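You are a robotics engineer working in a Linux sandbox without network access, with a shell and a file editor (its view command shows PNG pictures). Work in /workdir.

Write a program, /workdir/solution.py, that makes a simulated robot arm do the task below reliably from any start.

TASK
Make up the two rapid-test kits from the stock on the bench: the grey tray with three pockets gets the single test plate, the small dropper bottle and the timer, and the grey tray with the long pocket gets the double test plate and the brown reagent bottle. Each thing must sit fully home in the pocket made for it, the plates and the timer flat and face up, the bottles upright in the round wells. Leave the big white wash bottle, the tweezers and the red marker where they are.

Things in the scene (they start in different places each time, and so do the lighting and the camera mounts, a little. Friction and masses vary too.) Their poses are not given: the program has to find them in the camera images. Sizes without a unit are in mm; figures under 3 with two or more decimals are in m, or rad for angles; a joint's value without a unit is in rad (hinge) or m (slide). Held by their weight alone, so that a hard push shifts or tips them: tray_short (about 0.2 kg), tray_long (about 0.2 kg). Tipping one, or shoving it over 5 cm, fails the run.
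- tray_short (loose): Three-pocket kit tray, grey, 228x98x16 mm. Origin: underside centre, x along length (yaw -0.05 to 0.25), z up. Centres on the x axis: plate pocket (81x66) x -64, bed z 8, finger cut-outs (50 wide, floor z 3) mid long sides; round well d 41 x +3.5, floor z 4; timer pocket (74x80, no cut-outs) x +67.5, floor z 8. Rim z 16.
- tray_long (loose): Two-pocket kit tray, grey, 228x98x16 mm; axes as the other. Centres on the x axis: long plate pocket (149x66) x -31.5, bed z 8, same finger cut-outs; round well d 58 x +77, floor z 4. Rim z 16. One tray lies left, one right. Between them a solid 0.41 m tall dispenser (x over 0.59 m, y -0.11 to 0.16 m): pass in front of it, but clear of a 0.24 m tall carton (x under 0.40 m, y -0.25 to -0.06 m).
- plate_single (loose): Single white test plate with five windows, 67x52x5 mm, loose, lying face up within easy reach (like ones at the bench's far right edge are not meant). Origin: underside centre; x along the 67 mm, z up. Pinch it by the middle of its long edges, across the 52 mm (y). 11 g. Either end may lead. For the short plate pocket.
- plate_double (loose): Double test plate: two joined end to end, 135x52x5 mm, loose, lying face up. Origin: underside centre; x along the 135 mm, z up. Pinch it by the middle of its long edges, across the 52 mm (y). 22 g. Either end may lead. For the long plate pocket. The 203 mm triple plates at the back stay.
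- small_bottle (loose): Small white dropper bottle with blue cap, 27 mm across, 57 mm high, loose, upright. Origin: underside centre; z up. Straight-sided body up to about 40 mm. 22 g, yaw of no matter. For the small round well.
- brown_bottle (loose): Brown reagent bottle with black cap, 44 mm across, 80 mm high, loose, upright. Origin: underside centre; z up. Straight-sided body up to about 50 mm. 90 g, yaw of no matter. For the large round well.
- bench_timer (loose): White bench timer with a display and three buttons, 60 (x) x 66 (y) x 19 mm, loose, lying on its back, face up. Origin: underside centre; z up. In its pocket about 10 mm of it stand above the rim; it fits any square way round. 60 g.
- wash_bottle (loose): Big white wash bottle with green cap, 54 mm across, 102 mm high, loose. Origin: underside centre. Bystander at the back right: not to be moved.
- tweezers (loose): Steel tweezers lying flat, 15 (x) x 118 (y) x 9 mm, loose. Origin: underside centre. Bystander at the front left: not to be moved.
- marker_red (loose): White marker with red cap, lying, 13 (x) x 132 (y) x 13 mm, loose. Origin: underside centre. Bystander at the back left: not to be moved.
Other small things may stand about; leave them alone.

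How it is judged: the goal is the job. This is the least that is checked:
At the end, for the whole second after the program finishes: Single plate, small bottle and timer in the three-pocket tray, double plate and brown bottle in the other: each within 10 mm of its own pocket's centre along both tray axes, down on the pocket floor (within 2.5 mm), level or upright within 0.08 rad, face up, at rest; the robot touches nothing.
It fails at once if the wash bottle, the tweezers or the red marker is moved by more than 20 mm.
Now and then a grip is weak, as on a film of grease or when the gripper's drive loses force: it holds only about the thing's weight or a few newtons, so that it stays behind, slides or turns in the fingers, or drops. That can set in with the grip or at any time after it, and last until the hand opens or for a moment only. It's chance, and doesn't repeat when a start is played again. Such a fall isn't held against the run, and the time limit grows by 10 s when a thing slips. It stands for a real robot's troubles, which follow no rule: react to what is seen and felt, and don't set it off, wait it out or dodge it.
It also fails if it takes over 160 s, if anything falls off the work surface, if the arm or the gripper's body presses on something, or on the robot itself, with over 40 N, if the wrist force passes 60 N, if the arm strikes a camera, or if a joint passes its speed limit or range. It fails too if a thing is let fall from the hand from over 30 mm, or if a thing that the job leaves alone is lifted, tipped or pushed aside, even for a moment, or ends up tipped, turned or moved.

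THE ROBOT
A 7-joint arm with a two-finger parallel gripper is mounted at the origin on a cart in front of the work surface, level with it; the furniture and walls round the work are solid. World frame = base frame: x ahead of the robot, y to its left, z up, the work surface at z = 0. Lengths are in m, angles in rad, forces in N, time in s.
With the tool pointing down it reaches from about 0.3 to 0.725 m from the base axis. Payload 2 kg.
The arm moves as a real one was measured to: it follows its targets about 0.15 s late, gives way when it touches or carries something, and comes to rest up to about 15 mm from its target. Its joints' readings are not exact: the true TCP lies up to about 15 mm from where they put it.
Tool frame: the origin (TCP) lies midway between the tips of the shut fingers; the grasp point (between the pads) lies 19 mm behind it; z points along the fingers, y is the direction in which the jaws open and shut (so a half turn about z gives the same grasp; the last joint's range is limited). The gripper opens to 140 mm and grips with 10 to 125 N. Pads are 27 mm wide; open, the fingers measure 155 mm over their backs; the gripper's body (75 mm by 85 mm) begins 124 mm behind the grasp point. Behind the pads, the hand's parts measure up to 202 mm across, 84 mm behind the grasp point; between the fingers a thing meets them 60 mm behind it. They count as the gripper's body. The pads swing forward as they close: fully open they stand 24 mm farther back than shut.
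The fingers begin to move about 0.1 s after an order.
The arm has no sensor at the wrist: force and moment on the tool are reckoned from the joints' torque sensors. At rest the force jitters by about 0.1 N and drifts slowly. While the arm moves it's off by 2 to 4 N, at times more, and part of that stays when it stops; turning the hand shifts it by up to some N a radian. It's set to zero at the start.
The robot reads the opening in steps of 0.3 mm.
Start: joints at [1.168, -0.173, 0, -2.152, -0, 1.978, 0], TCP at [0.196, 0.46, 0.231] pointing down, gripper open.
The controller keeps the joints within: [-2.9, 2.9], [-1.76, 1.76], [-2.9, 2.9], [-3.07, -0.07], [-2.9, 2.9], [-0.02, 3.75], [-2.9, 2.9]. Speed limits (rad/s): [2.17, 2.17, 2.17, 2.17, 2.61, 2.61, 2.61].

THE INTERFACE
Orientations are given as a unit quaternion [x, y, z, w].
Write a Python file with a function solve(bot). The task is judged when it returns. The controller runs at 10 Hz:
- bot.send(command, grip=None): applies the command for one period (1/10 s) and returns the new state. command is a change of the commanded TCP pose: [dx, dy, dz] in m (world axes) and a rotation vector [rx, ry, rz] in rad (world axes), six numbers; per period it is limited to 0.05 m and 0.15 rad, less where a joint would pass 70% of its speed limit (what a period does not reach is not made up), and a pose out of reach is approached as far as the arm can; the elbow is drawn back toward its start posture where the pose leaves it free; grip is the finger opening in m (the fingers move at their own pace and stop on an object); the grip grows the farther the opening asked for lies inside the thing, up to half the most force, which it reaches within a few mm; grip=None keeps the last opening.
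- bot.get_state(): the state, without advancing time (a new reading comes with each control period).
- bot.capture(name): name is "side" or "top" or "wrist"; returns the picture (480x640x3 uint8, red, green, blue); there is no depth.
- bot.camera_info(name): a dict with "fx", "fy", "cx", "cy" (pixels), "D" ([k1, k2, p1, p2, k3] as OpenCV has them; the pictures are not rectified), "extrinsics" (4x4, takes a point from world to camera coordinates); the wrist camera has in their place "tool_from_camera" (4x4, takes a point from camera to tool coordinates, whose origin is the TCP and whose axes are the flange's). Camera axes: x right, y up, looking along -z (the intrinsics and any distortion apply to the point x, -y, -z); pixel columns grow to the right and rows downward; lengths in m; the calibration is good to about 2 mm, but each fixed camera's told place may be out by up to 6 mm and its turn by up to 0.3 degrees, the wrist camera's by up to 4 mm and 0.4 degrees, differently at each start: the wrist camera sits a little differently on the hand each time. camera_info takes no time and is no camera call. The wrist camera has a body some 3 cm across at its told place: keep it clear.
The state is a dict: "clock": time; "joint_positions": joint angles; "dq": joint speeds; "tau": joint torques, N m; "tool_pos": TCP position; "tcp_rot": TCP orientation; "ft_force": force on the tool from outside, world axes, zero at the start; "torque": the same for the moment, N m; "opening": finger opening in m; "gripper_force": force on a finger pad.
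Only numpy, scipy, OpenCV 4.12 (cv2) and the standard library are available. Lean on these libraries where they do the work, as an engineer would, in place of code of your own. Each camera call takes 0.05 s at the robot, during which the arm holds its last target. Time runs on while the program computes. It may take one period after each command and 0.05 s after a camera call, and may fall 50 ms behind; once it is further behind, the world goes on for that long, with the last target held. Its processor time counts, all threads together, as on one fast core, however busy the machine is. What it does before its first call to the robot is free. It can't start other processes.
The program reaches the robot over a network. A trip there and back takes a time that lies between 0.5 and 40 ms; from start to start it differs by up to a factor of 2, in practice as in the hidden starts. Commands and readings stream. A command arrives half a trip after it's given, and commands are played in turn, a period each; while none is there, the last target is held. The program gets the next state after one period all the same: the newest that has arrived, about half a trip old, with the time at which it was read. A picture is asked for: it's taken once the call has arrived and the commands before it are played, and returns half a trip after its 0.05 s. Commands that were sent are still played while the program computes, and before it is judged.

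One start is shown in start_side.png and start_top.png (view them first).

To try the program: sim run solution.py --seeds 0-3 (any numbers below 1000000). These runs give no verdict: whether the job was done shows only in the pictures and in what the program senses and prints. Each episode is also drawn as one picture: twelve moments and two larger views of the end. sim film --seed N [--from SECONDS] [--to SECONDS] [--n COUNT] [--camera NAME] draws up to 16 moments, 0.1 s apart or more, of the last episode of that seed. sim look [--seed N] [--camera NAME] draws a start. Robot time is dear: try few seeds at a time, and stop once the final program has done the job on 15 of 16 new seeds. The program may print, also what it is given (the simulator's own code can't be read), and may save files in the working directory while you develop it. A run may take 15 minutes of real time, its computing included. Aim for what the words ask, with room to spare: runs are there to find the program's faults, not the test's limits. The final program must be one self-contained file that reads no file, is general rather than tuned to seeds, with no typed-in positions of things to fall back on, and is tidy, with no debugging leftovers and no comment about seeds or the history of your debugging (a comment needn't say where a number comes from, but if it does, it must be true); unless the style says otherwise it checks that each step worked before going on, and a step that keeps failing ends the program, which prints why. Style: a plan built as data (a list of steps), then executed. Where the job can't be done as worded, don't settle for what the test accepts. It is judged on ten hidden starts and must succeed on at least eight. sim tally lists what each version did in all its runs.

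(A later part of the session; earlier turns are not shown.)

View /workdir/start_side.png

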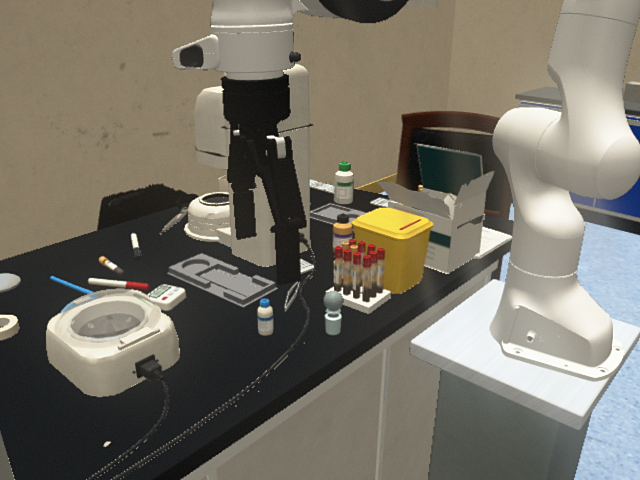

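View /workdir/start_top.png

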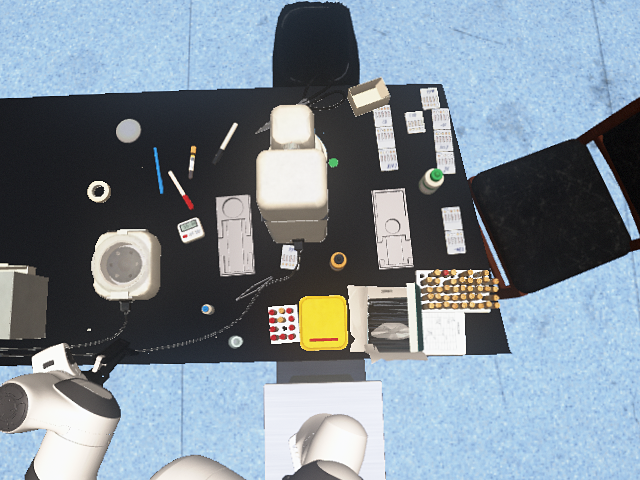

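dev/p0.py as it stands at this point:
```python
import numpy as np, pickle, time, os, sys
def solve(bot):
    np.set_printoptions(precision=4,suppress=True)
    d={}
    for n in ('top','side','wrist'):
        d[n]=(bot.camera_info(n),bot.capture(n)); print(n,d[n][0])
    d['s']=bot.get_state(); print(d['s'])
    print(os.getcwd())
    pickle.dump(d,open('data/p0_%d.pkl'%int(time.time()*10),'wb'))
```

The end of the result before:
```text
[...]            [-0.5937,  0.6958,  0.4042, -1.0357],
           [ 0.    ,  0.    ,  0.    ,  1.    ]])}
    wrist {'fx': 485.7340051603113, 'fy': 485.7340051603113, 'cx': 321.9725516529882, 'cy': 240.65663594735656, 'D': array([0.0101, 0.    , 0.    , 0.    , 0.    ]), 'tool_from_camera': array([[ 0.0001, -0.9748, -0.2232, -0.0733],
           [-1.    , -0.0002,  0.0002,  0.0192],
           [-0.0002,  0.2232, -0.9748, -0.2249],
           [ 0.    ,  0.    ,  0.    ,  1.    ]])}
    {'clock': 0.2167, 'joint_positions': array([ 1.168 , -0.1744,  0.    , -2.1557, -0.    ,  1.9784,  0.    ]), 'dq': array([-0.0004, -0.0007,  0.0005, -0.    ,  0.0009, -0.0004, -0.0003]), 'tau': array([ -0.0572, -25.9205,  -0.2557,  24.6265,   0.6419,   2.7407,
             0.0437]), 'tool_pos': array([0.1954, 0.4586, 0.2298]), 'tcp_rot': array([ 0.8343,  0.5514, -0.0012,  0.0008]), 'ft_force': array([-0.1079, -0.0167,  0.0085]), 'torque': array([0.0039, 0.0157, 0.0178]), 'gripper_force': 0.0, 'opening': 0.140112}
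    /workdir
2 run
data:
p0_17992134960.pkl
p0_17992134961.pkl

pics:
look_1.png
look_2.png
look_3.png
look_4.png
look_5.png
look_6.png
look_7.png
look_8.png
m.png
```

```bash
cd /workdir; ls -R run* 2>/dev/null; cat > dev/ortho.py <<'E'
import numpy as np, cv2, pickle, sys, glob
def proj(info,T,P):
    c=P@T[:3,:3].T+T[:3,3]
    x=c[...,0]/-c[...,2]; y=-c[...,1]/-c[...,2]
    r=x*x+y*y; k=1+info['D'][0]*r
    return np.stack([info['fx']*x*k+info['cx'],info['fy']*y*k+info['cy']],-1)
def ortho(info,T,im,z=0.01,res=0.001,xr=(0.15,0.95),yr=(-0.65,0.75),grid=True):
    xs=np.arange(xr[1],xr[0],-res); ys=np.arange(yr[1],yr[0],-res)
    X,Y=np.meshgrid(xs,ys,indexing='ij')
    uv=proj(info,T,np.stack([X,Y,X*0+z],-1)).astype(np.float32)
    o=cv2.remap(im[...,::-1].copy(),uv[...,0],uv[...,1],cv2.INTER_CUBIC)
    if grid:
      for x in np.arange(0,1,0.1):
        r=int((xr[1]-x)/res); cv2.line(o,(0,r),(2000,r),(0,160,0),1); cv2.putText(o,'%.1f'%x,(0,r),0,0.5,(0,255,255))
      for y in np.arange(-.7,.8,0.1):
        r=int((yr[1]-y)/res); cv2.line(o,(r,0),(r,2000),(0,160,0),1); cv2.putText(o,'%.1f'%y,(r,15),0,0.5,(0,255,255))
    return o
if __name__=='__main__':
    o=[]
    for f in sorted(glob.glob('data/p0*')):
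        d=pickle.load(open(f,'rb')); i,im=d['top']; o.append(ortho(i,i['extrinsics'],im))
        for n in ('top','side'): print(np.linalg.inv(d[n][0]['extrinsics'])[:3,3])
    cv2.imwrite('pics/m.png',np.vstack(o))
    cv2.imwrite('pics/m2.png',cv2.resize(d['side'][1][...,::-1],None,fx=2.2,fy=2.2,interpolation=cv2.INTER_CUBIC))
E
python3 dev/ortho.py
```

View /workdir/pics/m.png

View /workdir/pics/m2.png

```text
[0.32210543 0.02122713 1.33344556]
[-0.30085474  0.91171418  0.54489745]
[0.32188166 0.01053653 1.32896181]
[-0.28327244  0.91670579  0.56810002]
```

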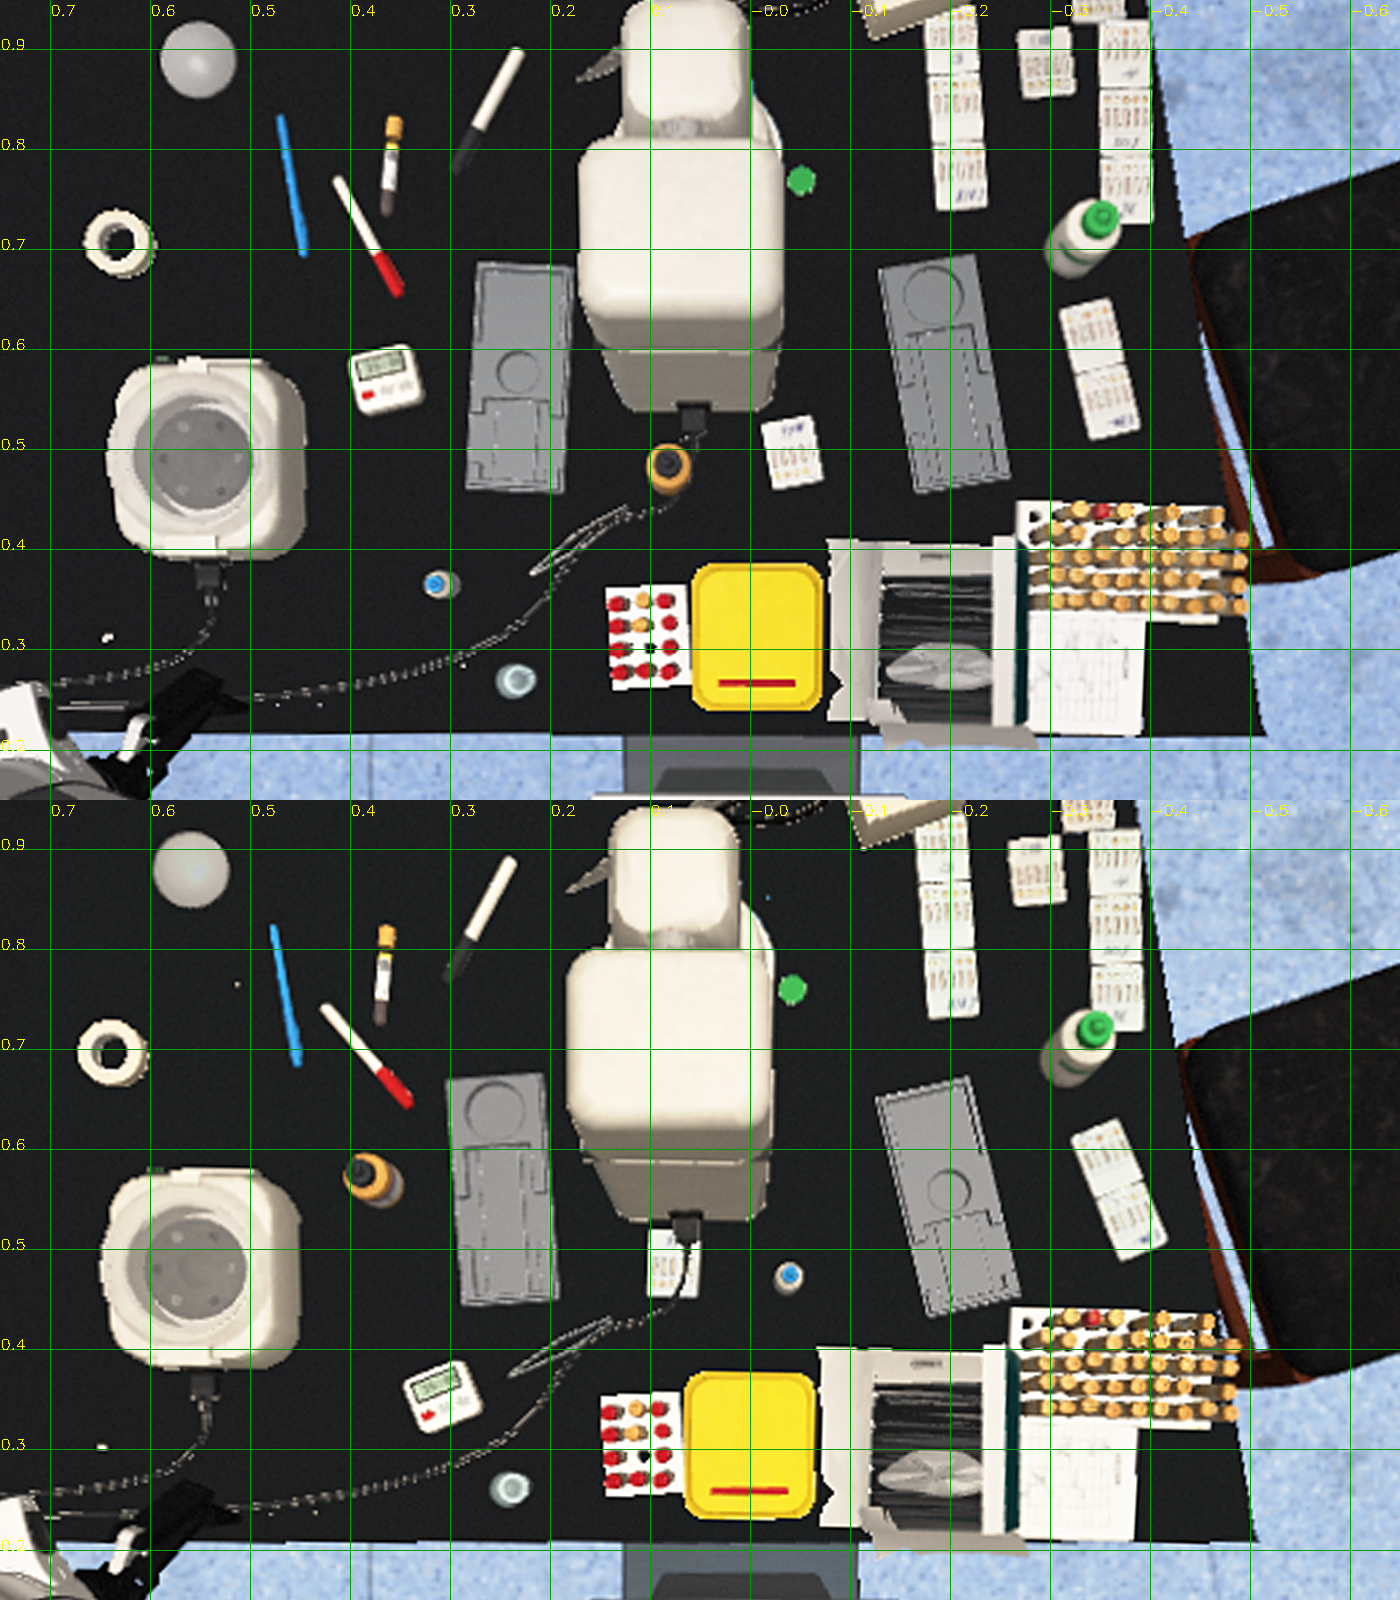

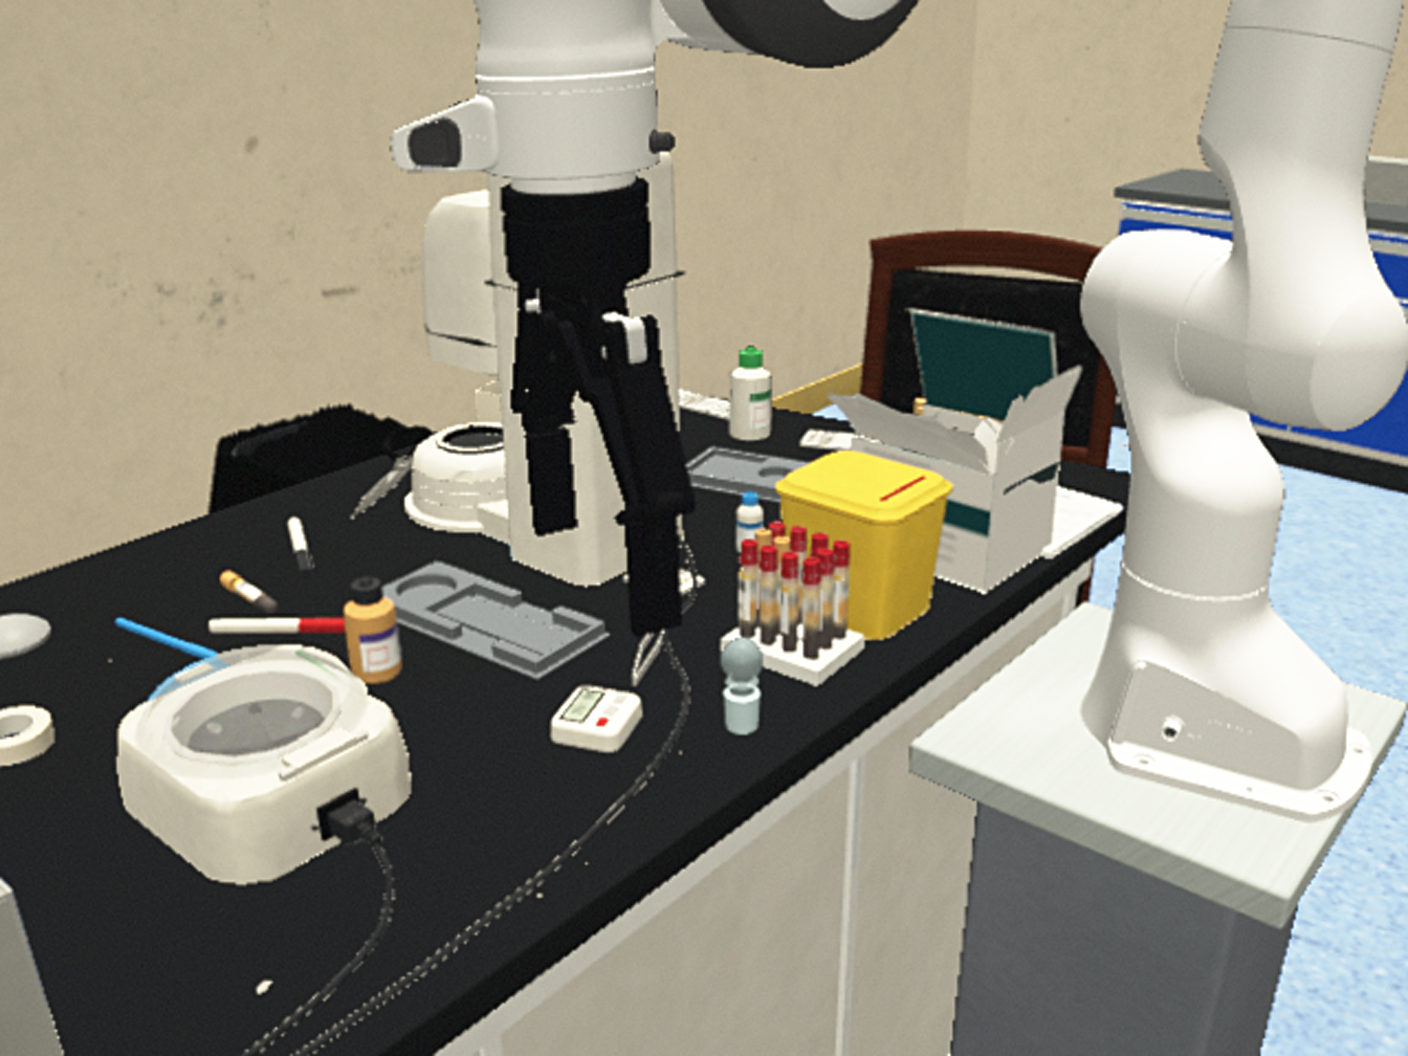

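```bash
cd /workdir; cat > dev/p1.py <<'E'
import numpy as np, pickle, time
from scipy.spatial.transform import Rotation as R
def solve(bot):
    np.set_printoptions(precision=4,suppress=True)
    s=bot.get_state(); log=[]; shots=[]
    c={'p':s['tool_pos'].copy(),'R':R.from_quat(s['tcp_rot'])}
    def step(p,r,g=None):
        s=bot.send(np.r_[p-c['p'],(r*c['R'].inv()).as_rotvec()],g); c['p']=p; c['R']=r
        log.append((p.copy(),r.as_quat(),s)); return s
    def go(p,yaw,v=0.25,hold=8,g=None):
        p=np.array(p); r=R.from_euler('z',yaw)*R.from_euler('x',np.pi)
        p0,r0=c['p'],c['R']; w=(r*r0.inv()).as_rotvec()
        n=int(max(np.linalg.norm(p-p0)/v,np.linalg.norm(w)/0.8)*15)+3
        for i in range(1,n+1):
            a=(1-np.cos(np.pi*i/n))/2
            step(p0+a*(p-p0),R.from_rotvec(a*w)*r0,g)
        for i in range(hold): s=step(p,r,g)
        print(p,(s['tool_pos']-p)*1000,(R.from_quat(s['tcp_rot'])*r.inv()).as_rotvec(),s['ft_force'],s['opening'])
    def shot(*names):
        for n in names: 
            im=bot.capture(n); shots.append((n,bot.camera_info(n),im,bot.get_state()))
    shot('top','side','wrist')
    go([.36,.31,.2],0); shot('wrist','side')
    go([.36,.31,.1],0); shot('wrist')
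    go([.55,.37,.12],0); shot('wrist')
    go([.55,.26,.12],0,g=0.07); shot('wrist','side')
    go([.42,.25,.2],0); shot('wrist')
    go([.42,.08,.2],0); shot('wrist','side')
    go([.42,-.0,.3],0); shot('wrist')
    go([.44,-.2,.3],0); shot('wrist')
    go([.55,-.22,.15],0); shot('wrist')
    go([.56,-.34,.15],0); shot('wrist')
    for g in (0.1,0.052,0.03,0.0):
        go([.56,-.34,.15],0,g=g,hold=5); shot('wrist')
    for d in range(4):
        go(c['p']+[0.003,0.003,-0.003],0,hold=3)
    for d in range(4):
        go(c['p']-[0.003,0.003,-0.003],0,hold=3)
    pickle.dump((log,shots),open('data/p1.pkl','wb'))
E
sim run dev/p1.py --seeds 1
python3 -c "
import pickle,cv2,numpy as np
log,sh=pickle.load(open('data/p1.pkl','rb'))
w=[s[2][...,::-1] for s in sh if s[0]=='wrist'][1:13]
cv2.imwrite('pics/m.png',np.vstack([np.hstack(w[i:i+3]) for i in (0,3,6,9)]))
w=[s[2][...,::-1] for s in sh if s[0]=='side']
cv2.imwrite('pics/m2.png',np.vstack([np.hstack(w[i:i+2]) for i in (0,2)]))
"
```

View /workdir/pics/m.png

View /workdir/pics/m2.png

```text
seed 1: ran (31.96 s)
  peaks (forces smoothed over 0.04 s; joint_speed as a share of its limit): {'wrist_N': 1.23, 'joint_speed': 0.34}
  printed:
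    [0.36 0.31 0.2 ] [-5.5004 -0.6696  0.5786] [-0.0056  0.0211  0.01  ] [-6.4566  2.6015  0.0713] 0.140112
    [0.36 0.31 0.1 ] [-3.6579 -3.4568 -0.1044] [-0.0149  0.0108  0.0069] [-4.7541  1.5853  2.1694] 0.140112
    [0.55 0.37 0.12] [ 2.6049 -2.5568  0.2492] [-0.0062 -0.0286 -0.0114] [-5.993  -0.4488  0.2916] 0.140112
    [0.55 0.26 0.12] [-0.5922 -2.8605 -2.0624] [-0.0235  0.0116 -0.0119] [-5.3825  1.0959  0.2435] 0.070056
    [0.42 0.25 0.2 ] [ 4.1182  2.1626 -1.8448] [ 0.0043 -0.0042  0.0106] [-3.1822  0.4891 -1.0905] 0.070056
    [0.42 0.08 0.2 ] [ 4.7294  4.4947 -2.44  ] [ 0.0044 -0.0028 -0.0153] [-4.466   2.5786 -0.4369] 0.070056
    [ 0.42 -0.    0.3 ] [ 4.6236  3.3747 -1.54  ] [ 0.004  -0.02   -0.0133] [-5.7521  0.51   -1.2327] 0.070056
    [ 0.44 -0.2   0.3 ] [-2.5466  0.4015 -0.7534] [-0.0144 -0.0042 -0.0111] [-5.7362  1.9606 -0.1386] 0.070056
    [ 0.55 -0.22  0.15] [-6.609   1.1347  0.0939] [-0.0124  0.0117 -0.0101] [-5.6585  0.264  -1.5986] 0.070056
    [ 0.56 -0.34  0.15] [-0.44   -0.7084  0.0215] [-0.0232 -0.012  -0.0105] [-5.2954  0.2887 -0.1339] 0.070056
    [ 0.56 -0.34  0.15] [ 0.7044  0.8585 -0.1023] [-0.0168 -0.0159 -0.0097] [-5.6242  2.0404  1.6303] 0.100044
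    [ 0.56 -0.34  0.15] [ 1.4591  1.9529 -0.1595] [-0.0122 -0.0186 -0.0093] [-4.3687  1.6383  0.2701] 0.051912
    [ 0.56 -0.34  0.15] [ 1.9905  2.7249 -0.165 ] [-0.009  -0.0205 -0.0089] [-4.9727  0.864   0.3803] 0.029988
    [ 0.56 -0.34  0.15] [ 2.3199  3.2651 -0.2245] [-0.0066 -0.0218 -0.0087] [-3.9228  1.6076  0.0281] 0.0
    [ 0.563 -0.337  0.147] [1.1397 4.7708 0.1127] [-0.0022 -0.0198 -0.0022] [-4.1617 -0.4001 -0.7997] 0.0
    [ 0.566 -0.334  0.144] [0.0151 5.5621 0.2188] [ 0.0017 -0.0174  0.0036] [-5.0659  0.5944 -1.3402] 0.0
    [ 0.569 -0.331  0.141] [-0.9312  6.0979  0.3684] [ 0.0052 -0.0152  0.0092] [-5.6223 -0.1995 -0.3951] 0.0
    [ 0.572 -0.328  0.138] [-1.8137  6.7513  0.4837] [ 0.0089 -0.0131  0.0094] [-3.0435 -0.1203 -1.346 ] 0.0
    [ 0.569 -0.331  0.141] [ 1.3733  5.8869 -0.4195] [ 0.0066 -0.017   0.0045] [-4.2744  0.9629 -1.979 ] 0.0
    [ 0.566 -0.334  0.144] [ 3.7644  4.6669 -1.8144] [ 0.0048 -0.0199 -0.0015] [-6.0007  1.0155  0.0417] 0.0
    [ 0.563 -0.337  0.147] [ 6.2302  3.4816 -3.1044] [ 0.0029 -0.023  -0.0073] [-5.2045  1.3056 -0.5035] 0.0
    [ 0.56 -0.34  0.15] [ 7.607   2.7606 -4.0774] [ 0.0025 -0.0232 -0.0131] [-3.9478  2.6524 -1.1677] 0.0
seed 1 drawn, picture: /workdir/pics/film_3_1.png
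1 run
```

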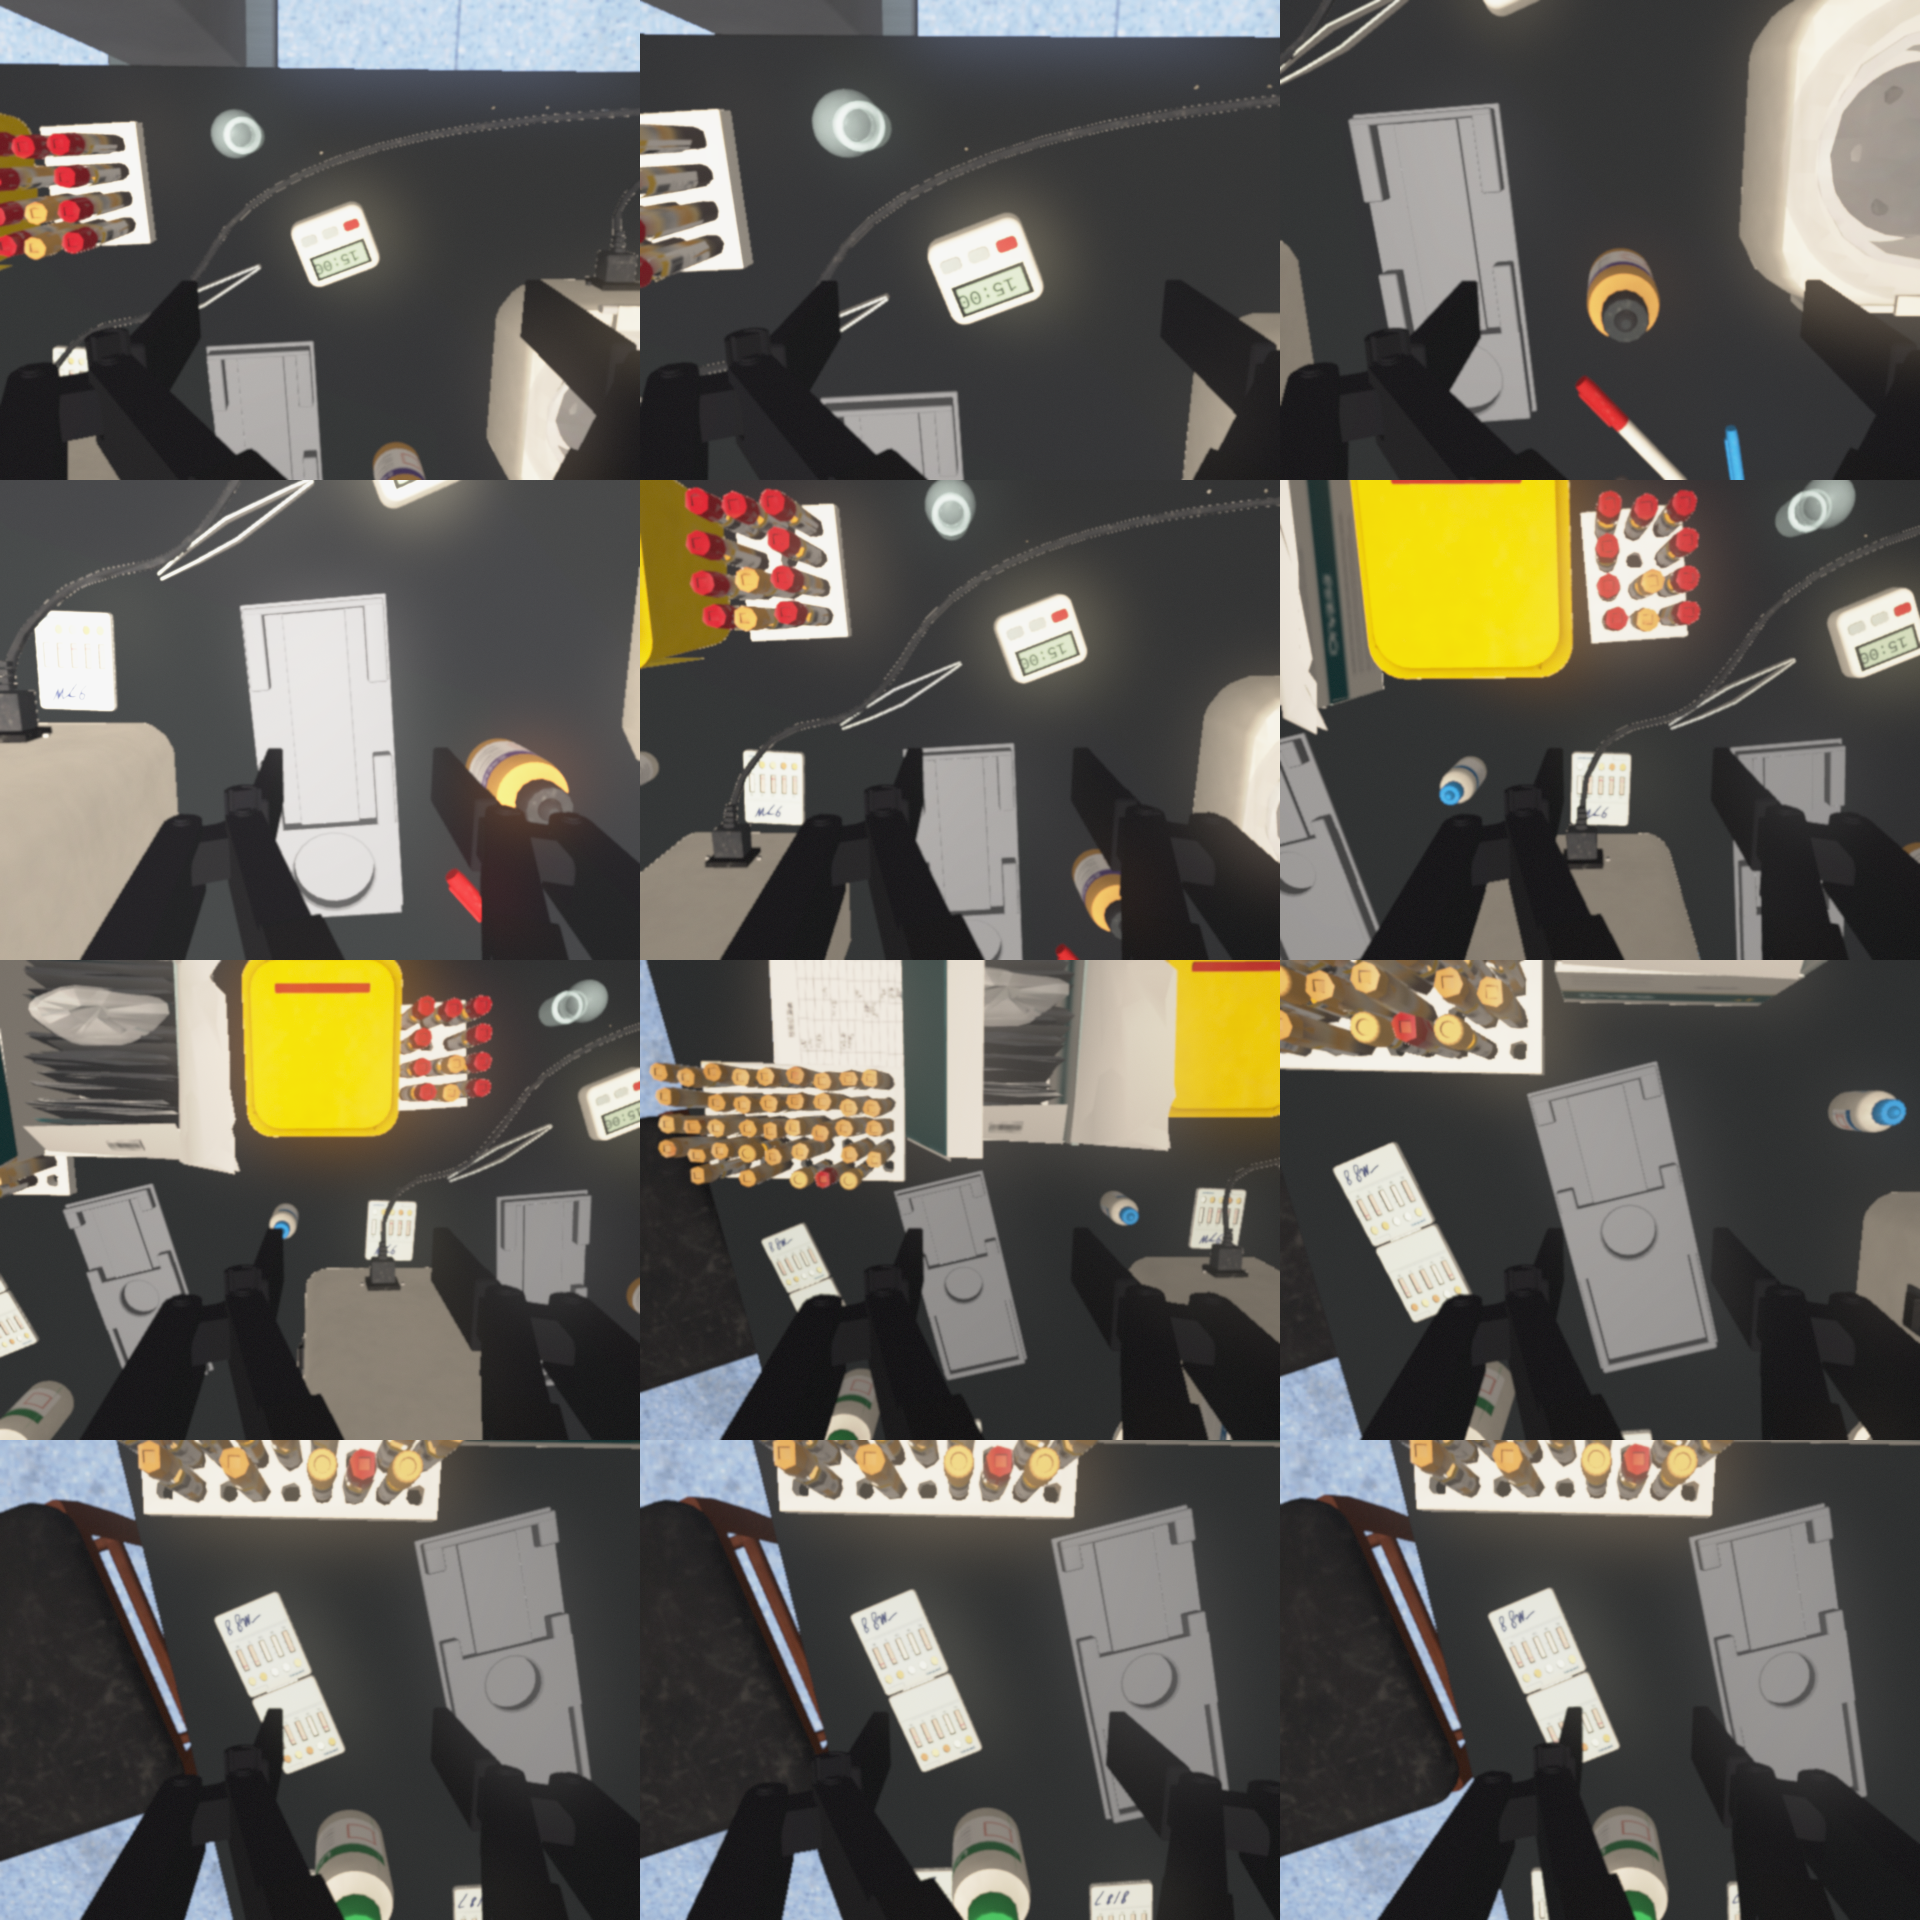

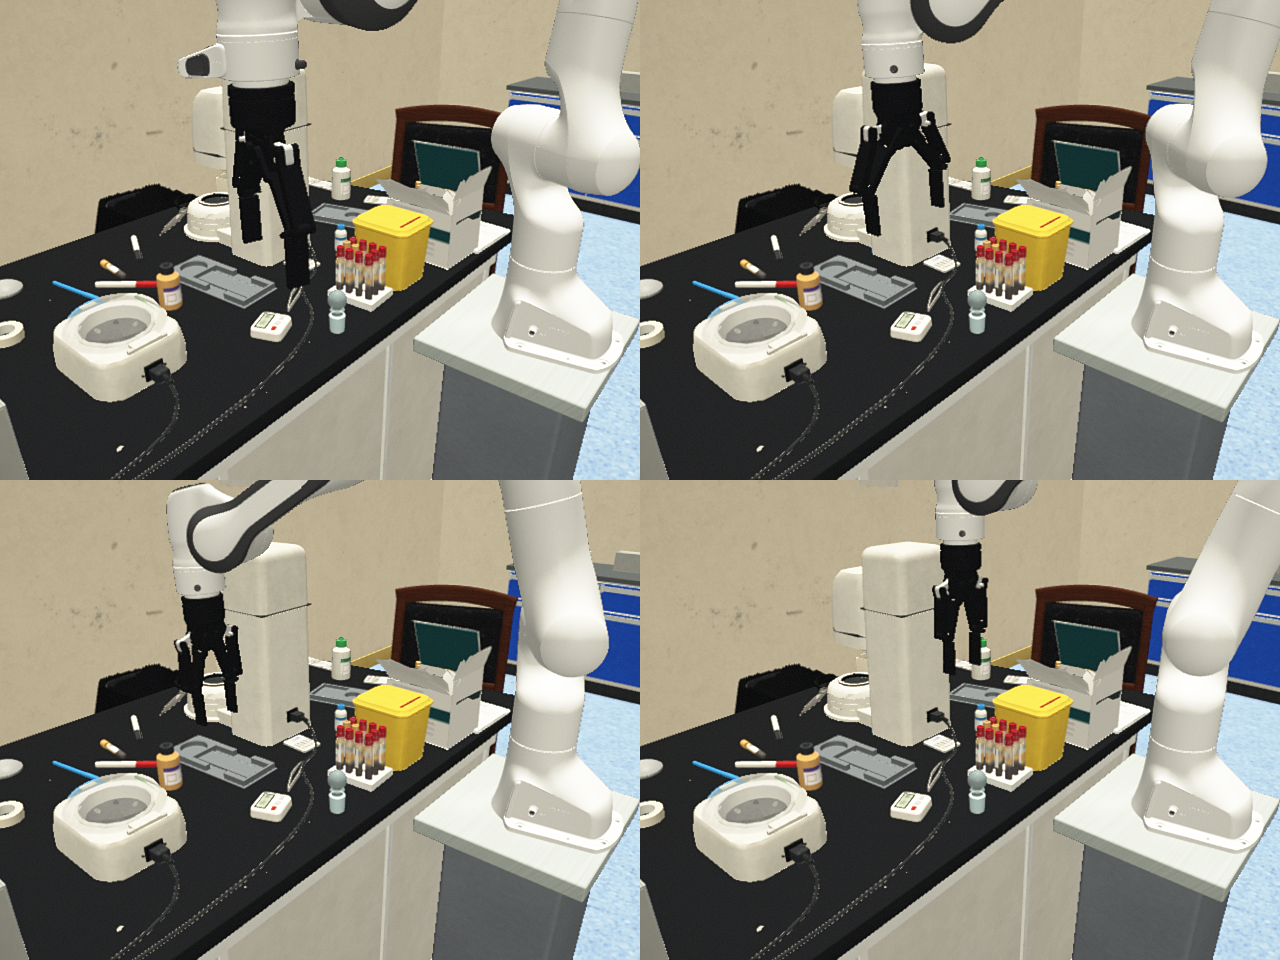

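```bash
cd /workdir; sed -i 's/; print(n,d\[n\]\[0\])//; s/; print(d\[.s.\])//; /getcwd/d' dev/p0.py; rm data/p0*; for s in $(seq 0 15); do sim run dev/p0.py --seeds $s >/dev/null; mv data/p0_* data/s$s.pkl; done; ls data
python3 -c "
import pickle,numpy as np
from scipy.spatial.transform import Rotation as R
np.set_printoptions(precision=1,suppress=True,linewidth=200)
log,sh=pickle.load(open('data/p1.pkl','rb'))
for p,q,s in log[25:125]:
  print('%.2f'%s['clock'],p*1000,(s['tool_pos']-p)*1000,(R.from_quat(s['tcp_rot'])*R.from_quat(q).inv()).as_rotvec()*1000,s['ft_force'],'%.1f'%(s['opening']*1000))
"; python3 -c "import matplotlib"
```

```text
p1.pkl
s0.pkl
s1.pkl
s10.pkl
s11.pkl
s12.pkl
s13.pkl
s14.pkl
s15.pkl
s2.pkl
s3.pkl
s4.pkl
s5.pkl
s6.pkl
s7.pkl
s8.pkl
s9.pkl
2.82 [360. 310. 200.] [-6.  -0.2  0.5] [-3.9 22.9 14.4] [-5.7  2.3 -1.3] 140.1
2.92 [360. 310. 200.] [-5.9 -0.2  0.5] [-3.9 22.8 11.7] [-6.3  2.  -1. ] 140.1
3.02 [360. 310. 200.] [-5.9 -0.2  0.5] [-3.9 22.8 10.7] [-6.4  2.1 -0.4] 140.1
3.12 [360. 310. 200.] [-5.8 -0.3  0.6] [-4.2 22.5 10.5] [-6.3  2.4 -0.4] 140.1
3.22 [360. 310. 200.] [-5.7 -0.4  0.5] [-4.7 22.  10.3] [-6.   2.4 -0.1] 140.1
3.32 [360. 310. 200.] [-5.6 -0.5  0.6] [-5.1 21.5 10.2] [-6.3  2.2 -0. ] 140.1
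3.42 [360. 310. 200.] [-5.5 -0.7  0.6] [-5.6 21.1 10. ] [-6.5  2.6  0.1] 140.1
3.67 [360. 310. 197.] [-5.3 -1.   3.6] [-6.6 20.1  9.6] [-5.4  2.9 -0.6] 140.1
3.77 [360.  310.  188.3] [-5.3 -1.  11.6] [-6.5 19.7  9.5] [-5.5  3.9 -1.7] 140.1
3.88 [360. 310. 175.] [-5.7 -1.5 21.5] [-6.2 18.9  9.3] [-5.5  1.8  1.5] 140.1
3.98 [360.  310.  158.7] [-6.4 -2.4 29.1] [-6.6 18.3  9. ] [-6.   0.5  0.9] 140.1
4.08 [360.  310.  141.3] [-7.  -3.2 32. ] [-8.5 18.5  8.5] [-4.7  3.2 -0.2] 140.1
4.17 [360. 310. 125.] [-7.2 -3.9 30.5] [-11.2  19.    7.9] [-4.4  1.   1.1] 140.1
4.28 [360.  310.  111.7] [-7.1 -4.4 25.5] [-13.9  18.9   7.6] [-4.4  1.6  0.7] 140.1
4.38 [360. 310. 103.] [-6.7 -4.7 17.9] [-15.8  18.2   7.3] [-5.4  0.7 -0.5] 140.1
4.47 [360. 310. 100.] [-6.1 -4.7  8.6] [-16.8  16.9   7.1] [-5.6 -0.7 -0.5] 140.1
4.58 [360. 310. 100.] [-5.4 -4.4  1.4] [-16.9  15.4   7. ] [-3.7  1.6 -0.1] 140.1
4.67 [360. 310. 100.] [-4.6 -3.9 -0.3] [-15.9  13.6   7. ] [-5.6  1.   0.8] 140.1
4.78 [360. 310. 100.] [-4.  -3.4 -0.2] [-14.6  11.8   6.9] [-5.4  1.8  1.6] 140.1
4.88 [360. 310. 100.] [-3.8 -3.3 -0.1] [-14.4  11.3   6.9] [-4.9  1.2  1.7] 140.1
4.97 [360. 310. 100.] [-3.7 -3.4 -0.1] [-14.4  11.1   6.9] [-5.   0.8  1.5] 140.1
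5.08 [360. 310. 100.] [-3.7 -3.4 -0.1] [-14.6  11.    7. ] [-5.1  0.9  1.6] 140.1
5.17 [360. 310. 100.] [-3.7 -3.4 -0.1] [-14.7  10.9   6.9] [-5.   1.3  2.1] 140.1
5.28 [360. 310. 100.] [-3.7 -3.5 -0.1] [-14.9  10.8   6.9] [-4.8  1.6  2.2] 140.1
5.45 [362.1 310.7 100.2] [-5.7 -4.2 -0.3] [-15.   10.6   6.8] [-5.2  1.2  2.4] 140.1
5.55 [368.2 312.6 100.9] [-11.4  -6.   -0.8] [-14.4   9.8   6.4] [-4.8  1.6  1.7] 140.1
5.65 [378.1 315.7 101.9] [-19.4  -8.9  -1.1] [-12.1   7.1   4.2] [-7.1  1.  -1. ] 140.1
5.75 [391.4 319.9 103.3] [-27.  -11.6   0.4] [-7.5  1.3 -1.1] [-5.1 -0.5  0.6] 140.1
5.85 [407.5 325.  105. ] [-32.4 -13.1   2.3] [-1.6 -7.  -8.3] [-7.  -1.2 -0.3] 140.1
5.95 [425.6 330.7 106.9] [-35.7 -13.8   3. ] [  3.5 -16.  -11.9] [-7.4  1.  -0.6] 140.1
6.05 [445.1 336.9 109. ] [-36.6 -13.7   2.6] [  8.  -25.7 -12.9] [-4.9  0.2  0.5] 140.1
6.15 [464.9 343.1 111. ] [-35.2 -13.1   1.6] [ 12.2 -36.4 -12.9] [-6.4  1.2  0.5] 140.1
6.25 [484.4 349.3 113.1] [-33.3 -13.4   0.7] [ 12.  -42.6 -12.7] [-6.3  1.3 -0.6] 140.1
6.35 [502.5 355.  115. ] [-30.9 -13.5   0.5] [ 10.1 -45.4 -12.5] [-6.9 -0.4 -0.8] 140.1
6.45 [518.6 360.1 116.7] [-27.7 -12.9   0.6] [  8.6 -45.8 -12.7] [-4.9  0.9  0.4] 140.1
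6.55 [531.9 364.3 118.1] [-23.5 -11.7   0.8] [  7.  -45.1 -12.6] [-4.3  3.  -0.2] 140.1
6.65 [541.8 367.4 119.1] [-18.1 -10.1   0.7] [  5.1 -43.5 -12.6] [-4.9  2.6  0.7] 140.1
6.75 [547.9 369.3 119.8] [-11.6  -8.2   0.5] [  2.7 -41.4 -12.5] [-5.4  0.2 -0.4] 140.1
6.85 [550. 370. 120.] [-4.4 -5.9  0.3] [  0.1 -38.9 -12.4] [-5.3  2.3 -0.9] 140.1
6.95 [550. 370. 120.] [ 1.1 -4.1  0.1] [ -2.7 -36.  -12.2] [-4.3  1.8  1.5] 140.1
7.05 [550. 370. 120.] [ 3.3 -3.2 -0.2] [ -5.3 -33.4 -11.9] [-3.1 -0.2 -0.8] 140.1
7.15 [550. 370. 120.] [ 3.4 -3.  -0.1] [ -6.9 -31.4 -11.8] [-5.  -0.6 -0.1] 140.1
7.25 [550. 370. 120.] [ 3.2 -3.1  0.2] [ -7.5 -30.4 -11.7] [-6.  -0.6 -0.2] 140.1
7.35 [550. 370. 120.] [ 3.  -3.   0.4] [ -7.6 -30.  -11.6] [-6.  -0.8  0.3] 140.1
7.45 [550. 370. 120.] [ 2.8 -2.8  0.3] [ -7.3 -29.5 -11.3] [-6.6 -0.4  0. ] 140.1
7.55 [550. 370. 120.] [ 2.7 -2.7  0.3] [ -6.7 -29.1 -11.3] [-6.8 -0.2  0.3] 140.1
7.65 [550. 370. 120.] [ 2.6 -2.6  0.2] [ -6.2 -28.6 -11.4] [-6.  -0.4  0.3] 140.1
7.83 [550.  366.7 120. ] [2.5 0.9 0.2] [ -5.2 -28.  -11.4] [-5.4 -0.1  1.2] 140.1
7.92 [550.  357.1 120. ] [2.8 9.9 0.2] [ -5.3 -27.6 -12.1] [-6.  -0.4  0.2] 124.0
8.03 [550.  342.5 120. ] [ 4.1 21.  -0.1] [ -6.6 -25.7 -13. ] [-5.   1.2  0.2] 99.0
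8.12 [550.  324.6 120. ] [ 7.2 30.2 -1.9] [ -9.3 -21.9 -14.1] [-4.2  2.8  0.1] 73.8
8.22 [550.  305.4 120. ] [ 9.4 33.6 -4.9] [-14.5 -13.6 -15.7] [-4.5  3.8 -0.8] 70.1
8.32 [550.  287.5 120. ] [10.1 31.4 -5.9] [-19.8  -4.7 -17.3] [-3.5  2.4  0.3] 70.1
8.43 [550.  272.9 120. ] [ 9.1 24.9 -4.7] [-23.9   3.  -18.3] [-6.2  0.1 -1. ] 70.1
8.53 [550.  263.3 120. ] [ 6.4 15.6 -2.8] [-26.7   9.9 -18.3] [-4.2  2.  -0.8] 70.1
8.62 [550. 260. 120.] [ 3.3  5.  -1.5] [-27.8  14.6 -17.5] [-5.4  2.1  1.9] 70.1
8.72 [550. 260. 120.] [ 1.2 -2.5 -1.1] [-26.6  15.2 -16. ] [-4.9  1.2 -0.9] 70.1
8.82 [550. 260. 120.] [-0.2 -4.3 -1.4] [-25.4  13.9 -14.3] [-5.9  1.7  0.8] 70.1
8.93 [550. 260. 120.] [-0.4 -4.1 -1.8] [-24.5  12.7 -13.6] [-5.3  1.6  1.1] 70.1
9.03 [550. 260. 120.] [-0.4 -3.8 -2.1] [-24.1  12.  -13.4] [-5.3  1.2 -0.1] 70.1
9.12 [550. 260. 120.] [-0.3 -3.6 -2.1] [-23.9  11.7 -13.1] [-5.4  0.6  0.5] 70.1
9.22 [550. 260. 120.] [-0.4 -3.3 -2. ] [-23.7  11.5 -12.7] [-4.7  0.9  1.1] 70.1
9.32 [550. 260. 120.] [-0.5 -3.1 -2.1] [-23.6  11.5 -12.3] [-5.3  1.8  0.9] 70.1
9.43 [550. 260. 120.] [-0.6 -2.9 -2.1] [-23.5  11.6 -11.9] [-5.4  1.1  0.2] 70.1
9.68 [547.8 259.8 121.4] [ 1.5 -2.4 -3.5] [-23.1  11.8 -11.6] [-4.5  1.4  1. ] 70.1
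9.78 [541.3 259.3 125.4] [ 7.8 -1.8 -7.4] [-22.9  12.  -11.4] [-5.9  1.1  1.3] 70.1
9.88 [531.  258.5 131.7] [ 16.4  -0.4 -12.7] [-21.9  12.   -9.6] [-5.9  0.9 -1.5] 70.1
9.97 [517.5 257.5 140. ] [ 25.1   1.7 -17.6] [-19.2  11.2  -5.5] [-4.7  0.2 -2. ] 70.1
10.07 [501.8 256.3 149.6] [ 32.7   4.2 -20.6] [-14.2   8.6   1.2] [-2.9  0.2 -0.3] 70.1
10.18 [485. 255. 160.] [ 38.3   6.6 -21.6] [-7.6  3.9  8.1] [-1.4  1.1 -1. ] 70.1
10.28 [468.2 253.7 170.4] [ 40.6   8.1 -20.9] [-1.9  0.9 11. ] [-3.7  0.2 -0.1] 70.1
10.38 [452.5 252.5 180. ] [ 38.8   8.6 -19.1] [ 0.9  1.2 12.1] [-4.2  0.4  0.3] 70.1
10.47 [439.  251.5 188.3] [ 34.6   8.4 -16.3] [ 2.3  1.5 12.6] [-3.6  2.1 -0. ] 70.1
10.57 [428.7 250.7 194.6] [ 28.6   7.9 -12.7] [ 3.1  0.7 12.8] [-3.3  0.4 -1. ] 70.1
10.68 [422.2 250.2 198.6] [21.4  6.8 -8.7] [ 3.7 -0.9 12.7] [-5.1  0.1 -0.3] 70.1
10.78 [420. 250. 200.] [13.6  5.3 -4.4] [ 4.3 -3.2 12.4] [-5.6  0.6  2. ] 70.1
10.88 [420. 250. 200.] [ 7.8  4.  -1.3] [ 5.4 -5.8 11.8] [-3.   1.3  0. ] 70.1
10.97 [420. 250. 200.] [ 5.3  2.8 -0.7] [ 5.6 -6.4 11.1] [-4.2  1.2  0.1] 70.1
11.07 [420. 250. 200.] [ 4.4  2.4 -1.5] [ 4.7 -4.9 10.8] [-3.2  2.1 -0.5] 70.1
11.18 [420. 250. 200.] [ 4.1  2.2 -1.9] [ 4.3 -4.2 10.7] [-3.6  1.4 -1. ] 70.1
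11.28 [420. 250. 200.] [ 4.1  2.1 -1.8] [ 4.3 -4.2 10.6] [-3.9  0.6 -1.3] 70.1
11.38 [420. 250. 200.] [ 4.1  2.2 -1.8] [ 4.3 -4.2 10.6] [-3.3  0.9 -1.1] 70.1
11.47 [420. 250. 200.] [ 4.1  2.2 -1.8] [ 4.3 -4.2 10.6] [-3.4  0.5 -1. ] 70.1
11.57 [420. 250. 200.] [ 4.1  2.2 -1.8] [ 4.3 -4.2 10.6] [-3.2  0.5 -1.1] 70.1
11.75 [420.  247.5 200. ] [ 4.1  4.6 -1.8] [ 4.3 -4.2 10.6] [-3.3  0.6 -1.3] 70.1
11.85 [420.  240.3 200. ] [ 4.1 11.8 -1.9] [ 4.2 -4.  10.5] [-3.5 -0.2 -0.8] 70.1
11.95 [420.  228.6 200. ] [ 3.9 22.2 -2.6] [ 3.8 -2.6  8.5] [-3.7  0.9 -0.4] 70.1
12.05 [420.  213.3 200. ] [ 4.3 31.6 -3.7] [ 3.9  0.5 -2.6] [-5.   1.5  1.2] 70.1
12.15 [420.  195.1 200. ] [ 5.5 37.6 -4.4] [  4.4   2.9 -13.5] [-3.9  1.5 -0.1] 70.1
12.25 [420.  175.2 200. ] [ 7.1 40.2 -4.2] [  4.7   3.8 -19.7] [-4.2  0.1  0.1] 70.1
12.35 [420.  154.8 200. ] [ 7.7 40.6 -3.7] [  4.9   4.4 -23.2] [-5.5  0.2 -0.9] 70.1
12.45 [420.  134.9 200. ] [ 7.7 39.5 -3.1] [  5.3   4.3 -25. ] [-4.4  2.6 -0.8] 70.1
12.55 [420.  116.7 200. ] [ 7.4 36.8 -2.8] [  5.9   3.5 -25.8] [-3.7  0.2  0.1] 70.1
12.65 [420.  101.4 200. ] [ 7.  32.5 -2.6] [  6.8   2.3 -26.1] [-5.8  1.7  0.4] 70.1
12.75 [420.   89.7 200. ] [ 6.6 26.7 -2.6] [  7.9   1.1 -25.9] [-7.4  0.9 -0.4] 70.1
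12.85 [420.   82.5 200. ] [ 6.1 20.  -2.6] [  8.8   0.2 -25. ] [-4.2  2.3 -0.3] 70.1
12.95 [420.  80. 200.] [ 5.6 12.6 -2.5] [  9.7  -0.6 -23.7] [-5.   0.2 -0. ] 70.1
13.05 [420.  80. 200.] [ 5.1  7.5 -2.4] [ 10.5  -1.3 -22.1] [-5.   1.   0.8] 70.1
13.15 [420.  80. 200.] [ 4.7  6.1 -2.5] [ 10.8  -1.2 -20.1] [-5.3  0.4  0.3] 70.1
13.25 [420.  80. 200.] [ 4.5  6.1 -2.6] [ 10.7  -1.  -18.6] [-5.1  1.5  0.5] 70.1
Traceback (most recent call last):
  File "<string>", line 1, in <module>
    import matplotlib
ModuleNotFoundError: No module named 'matplotlib'
```

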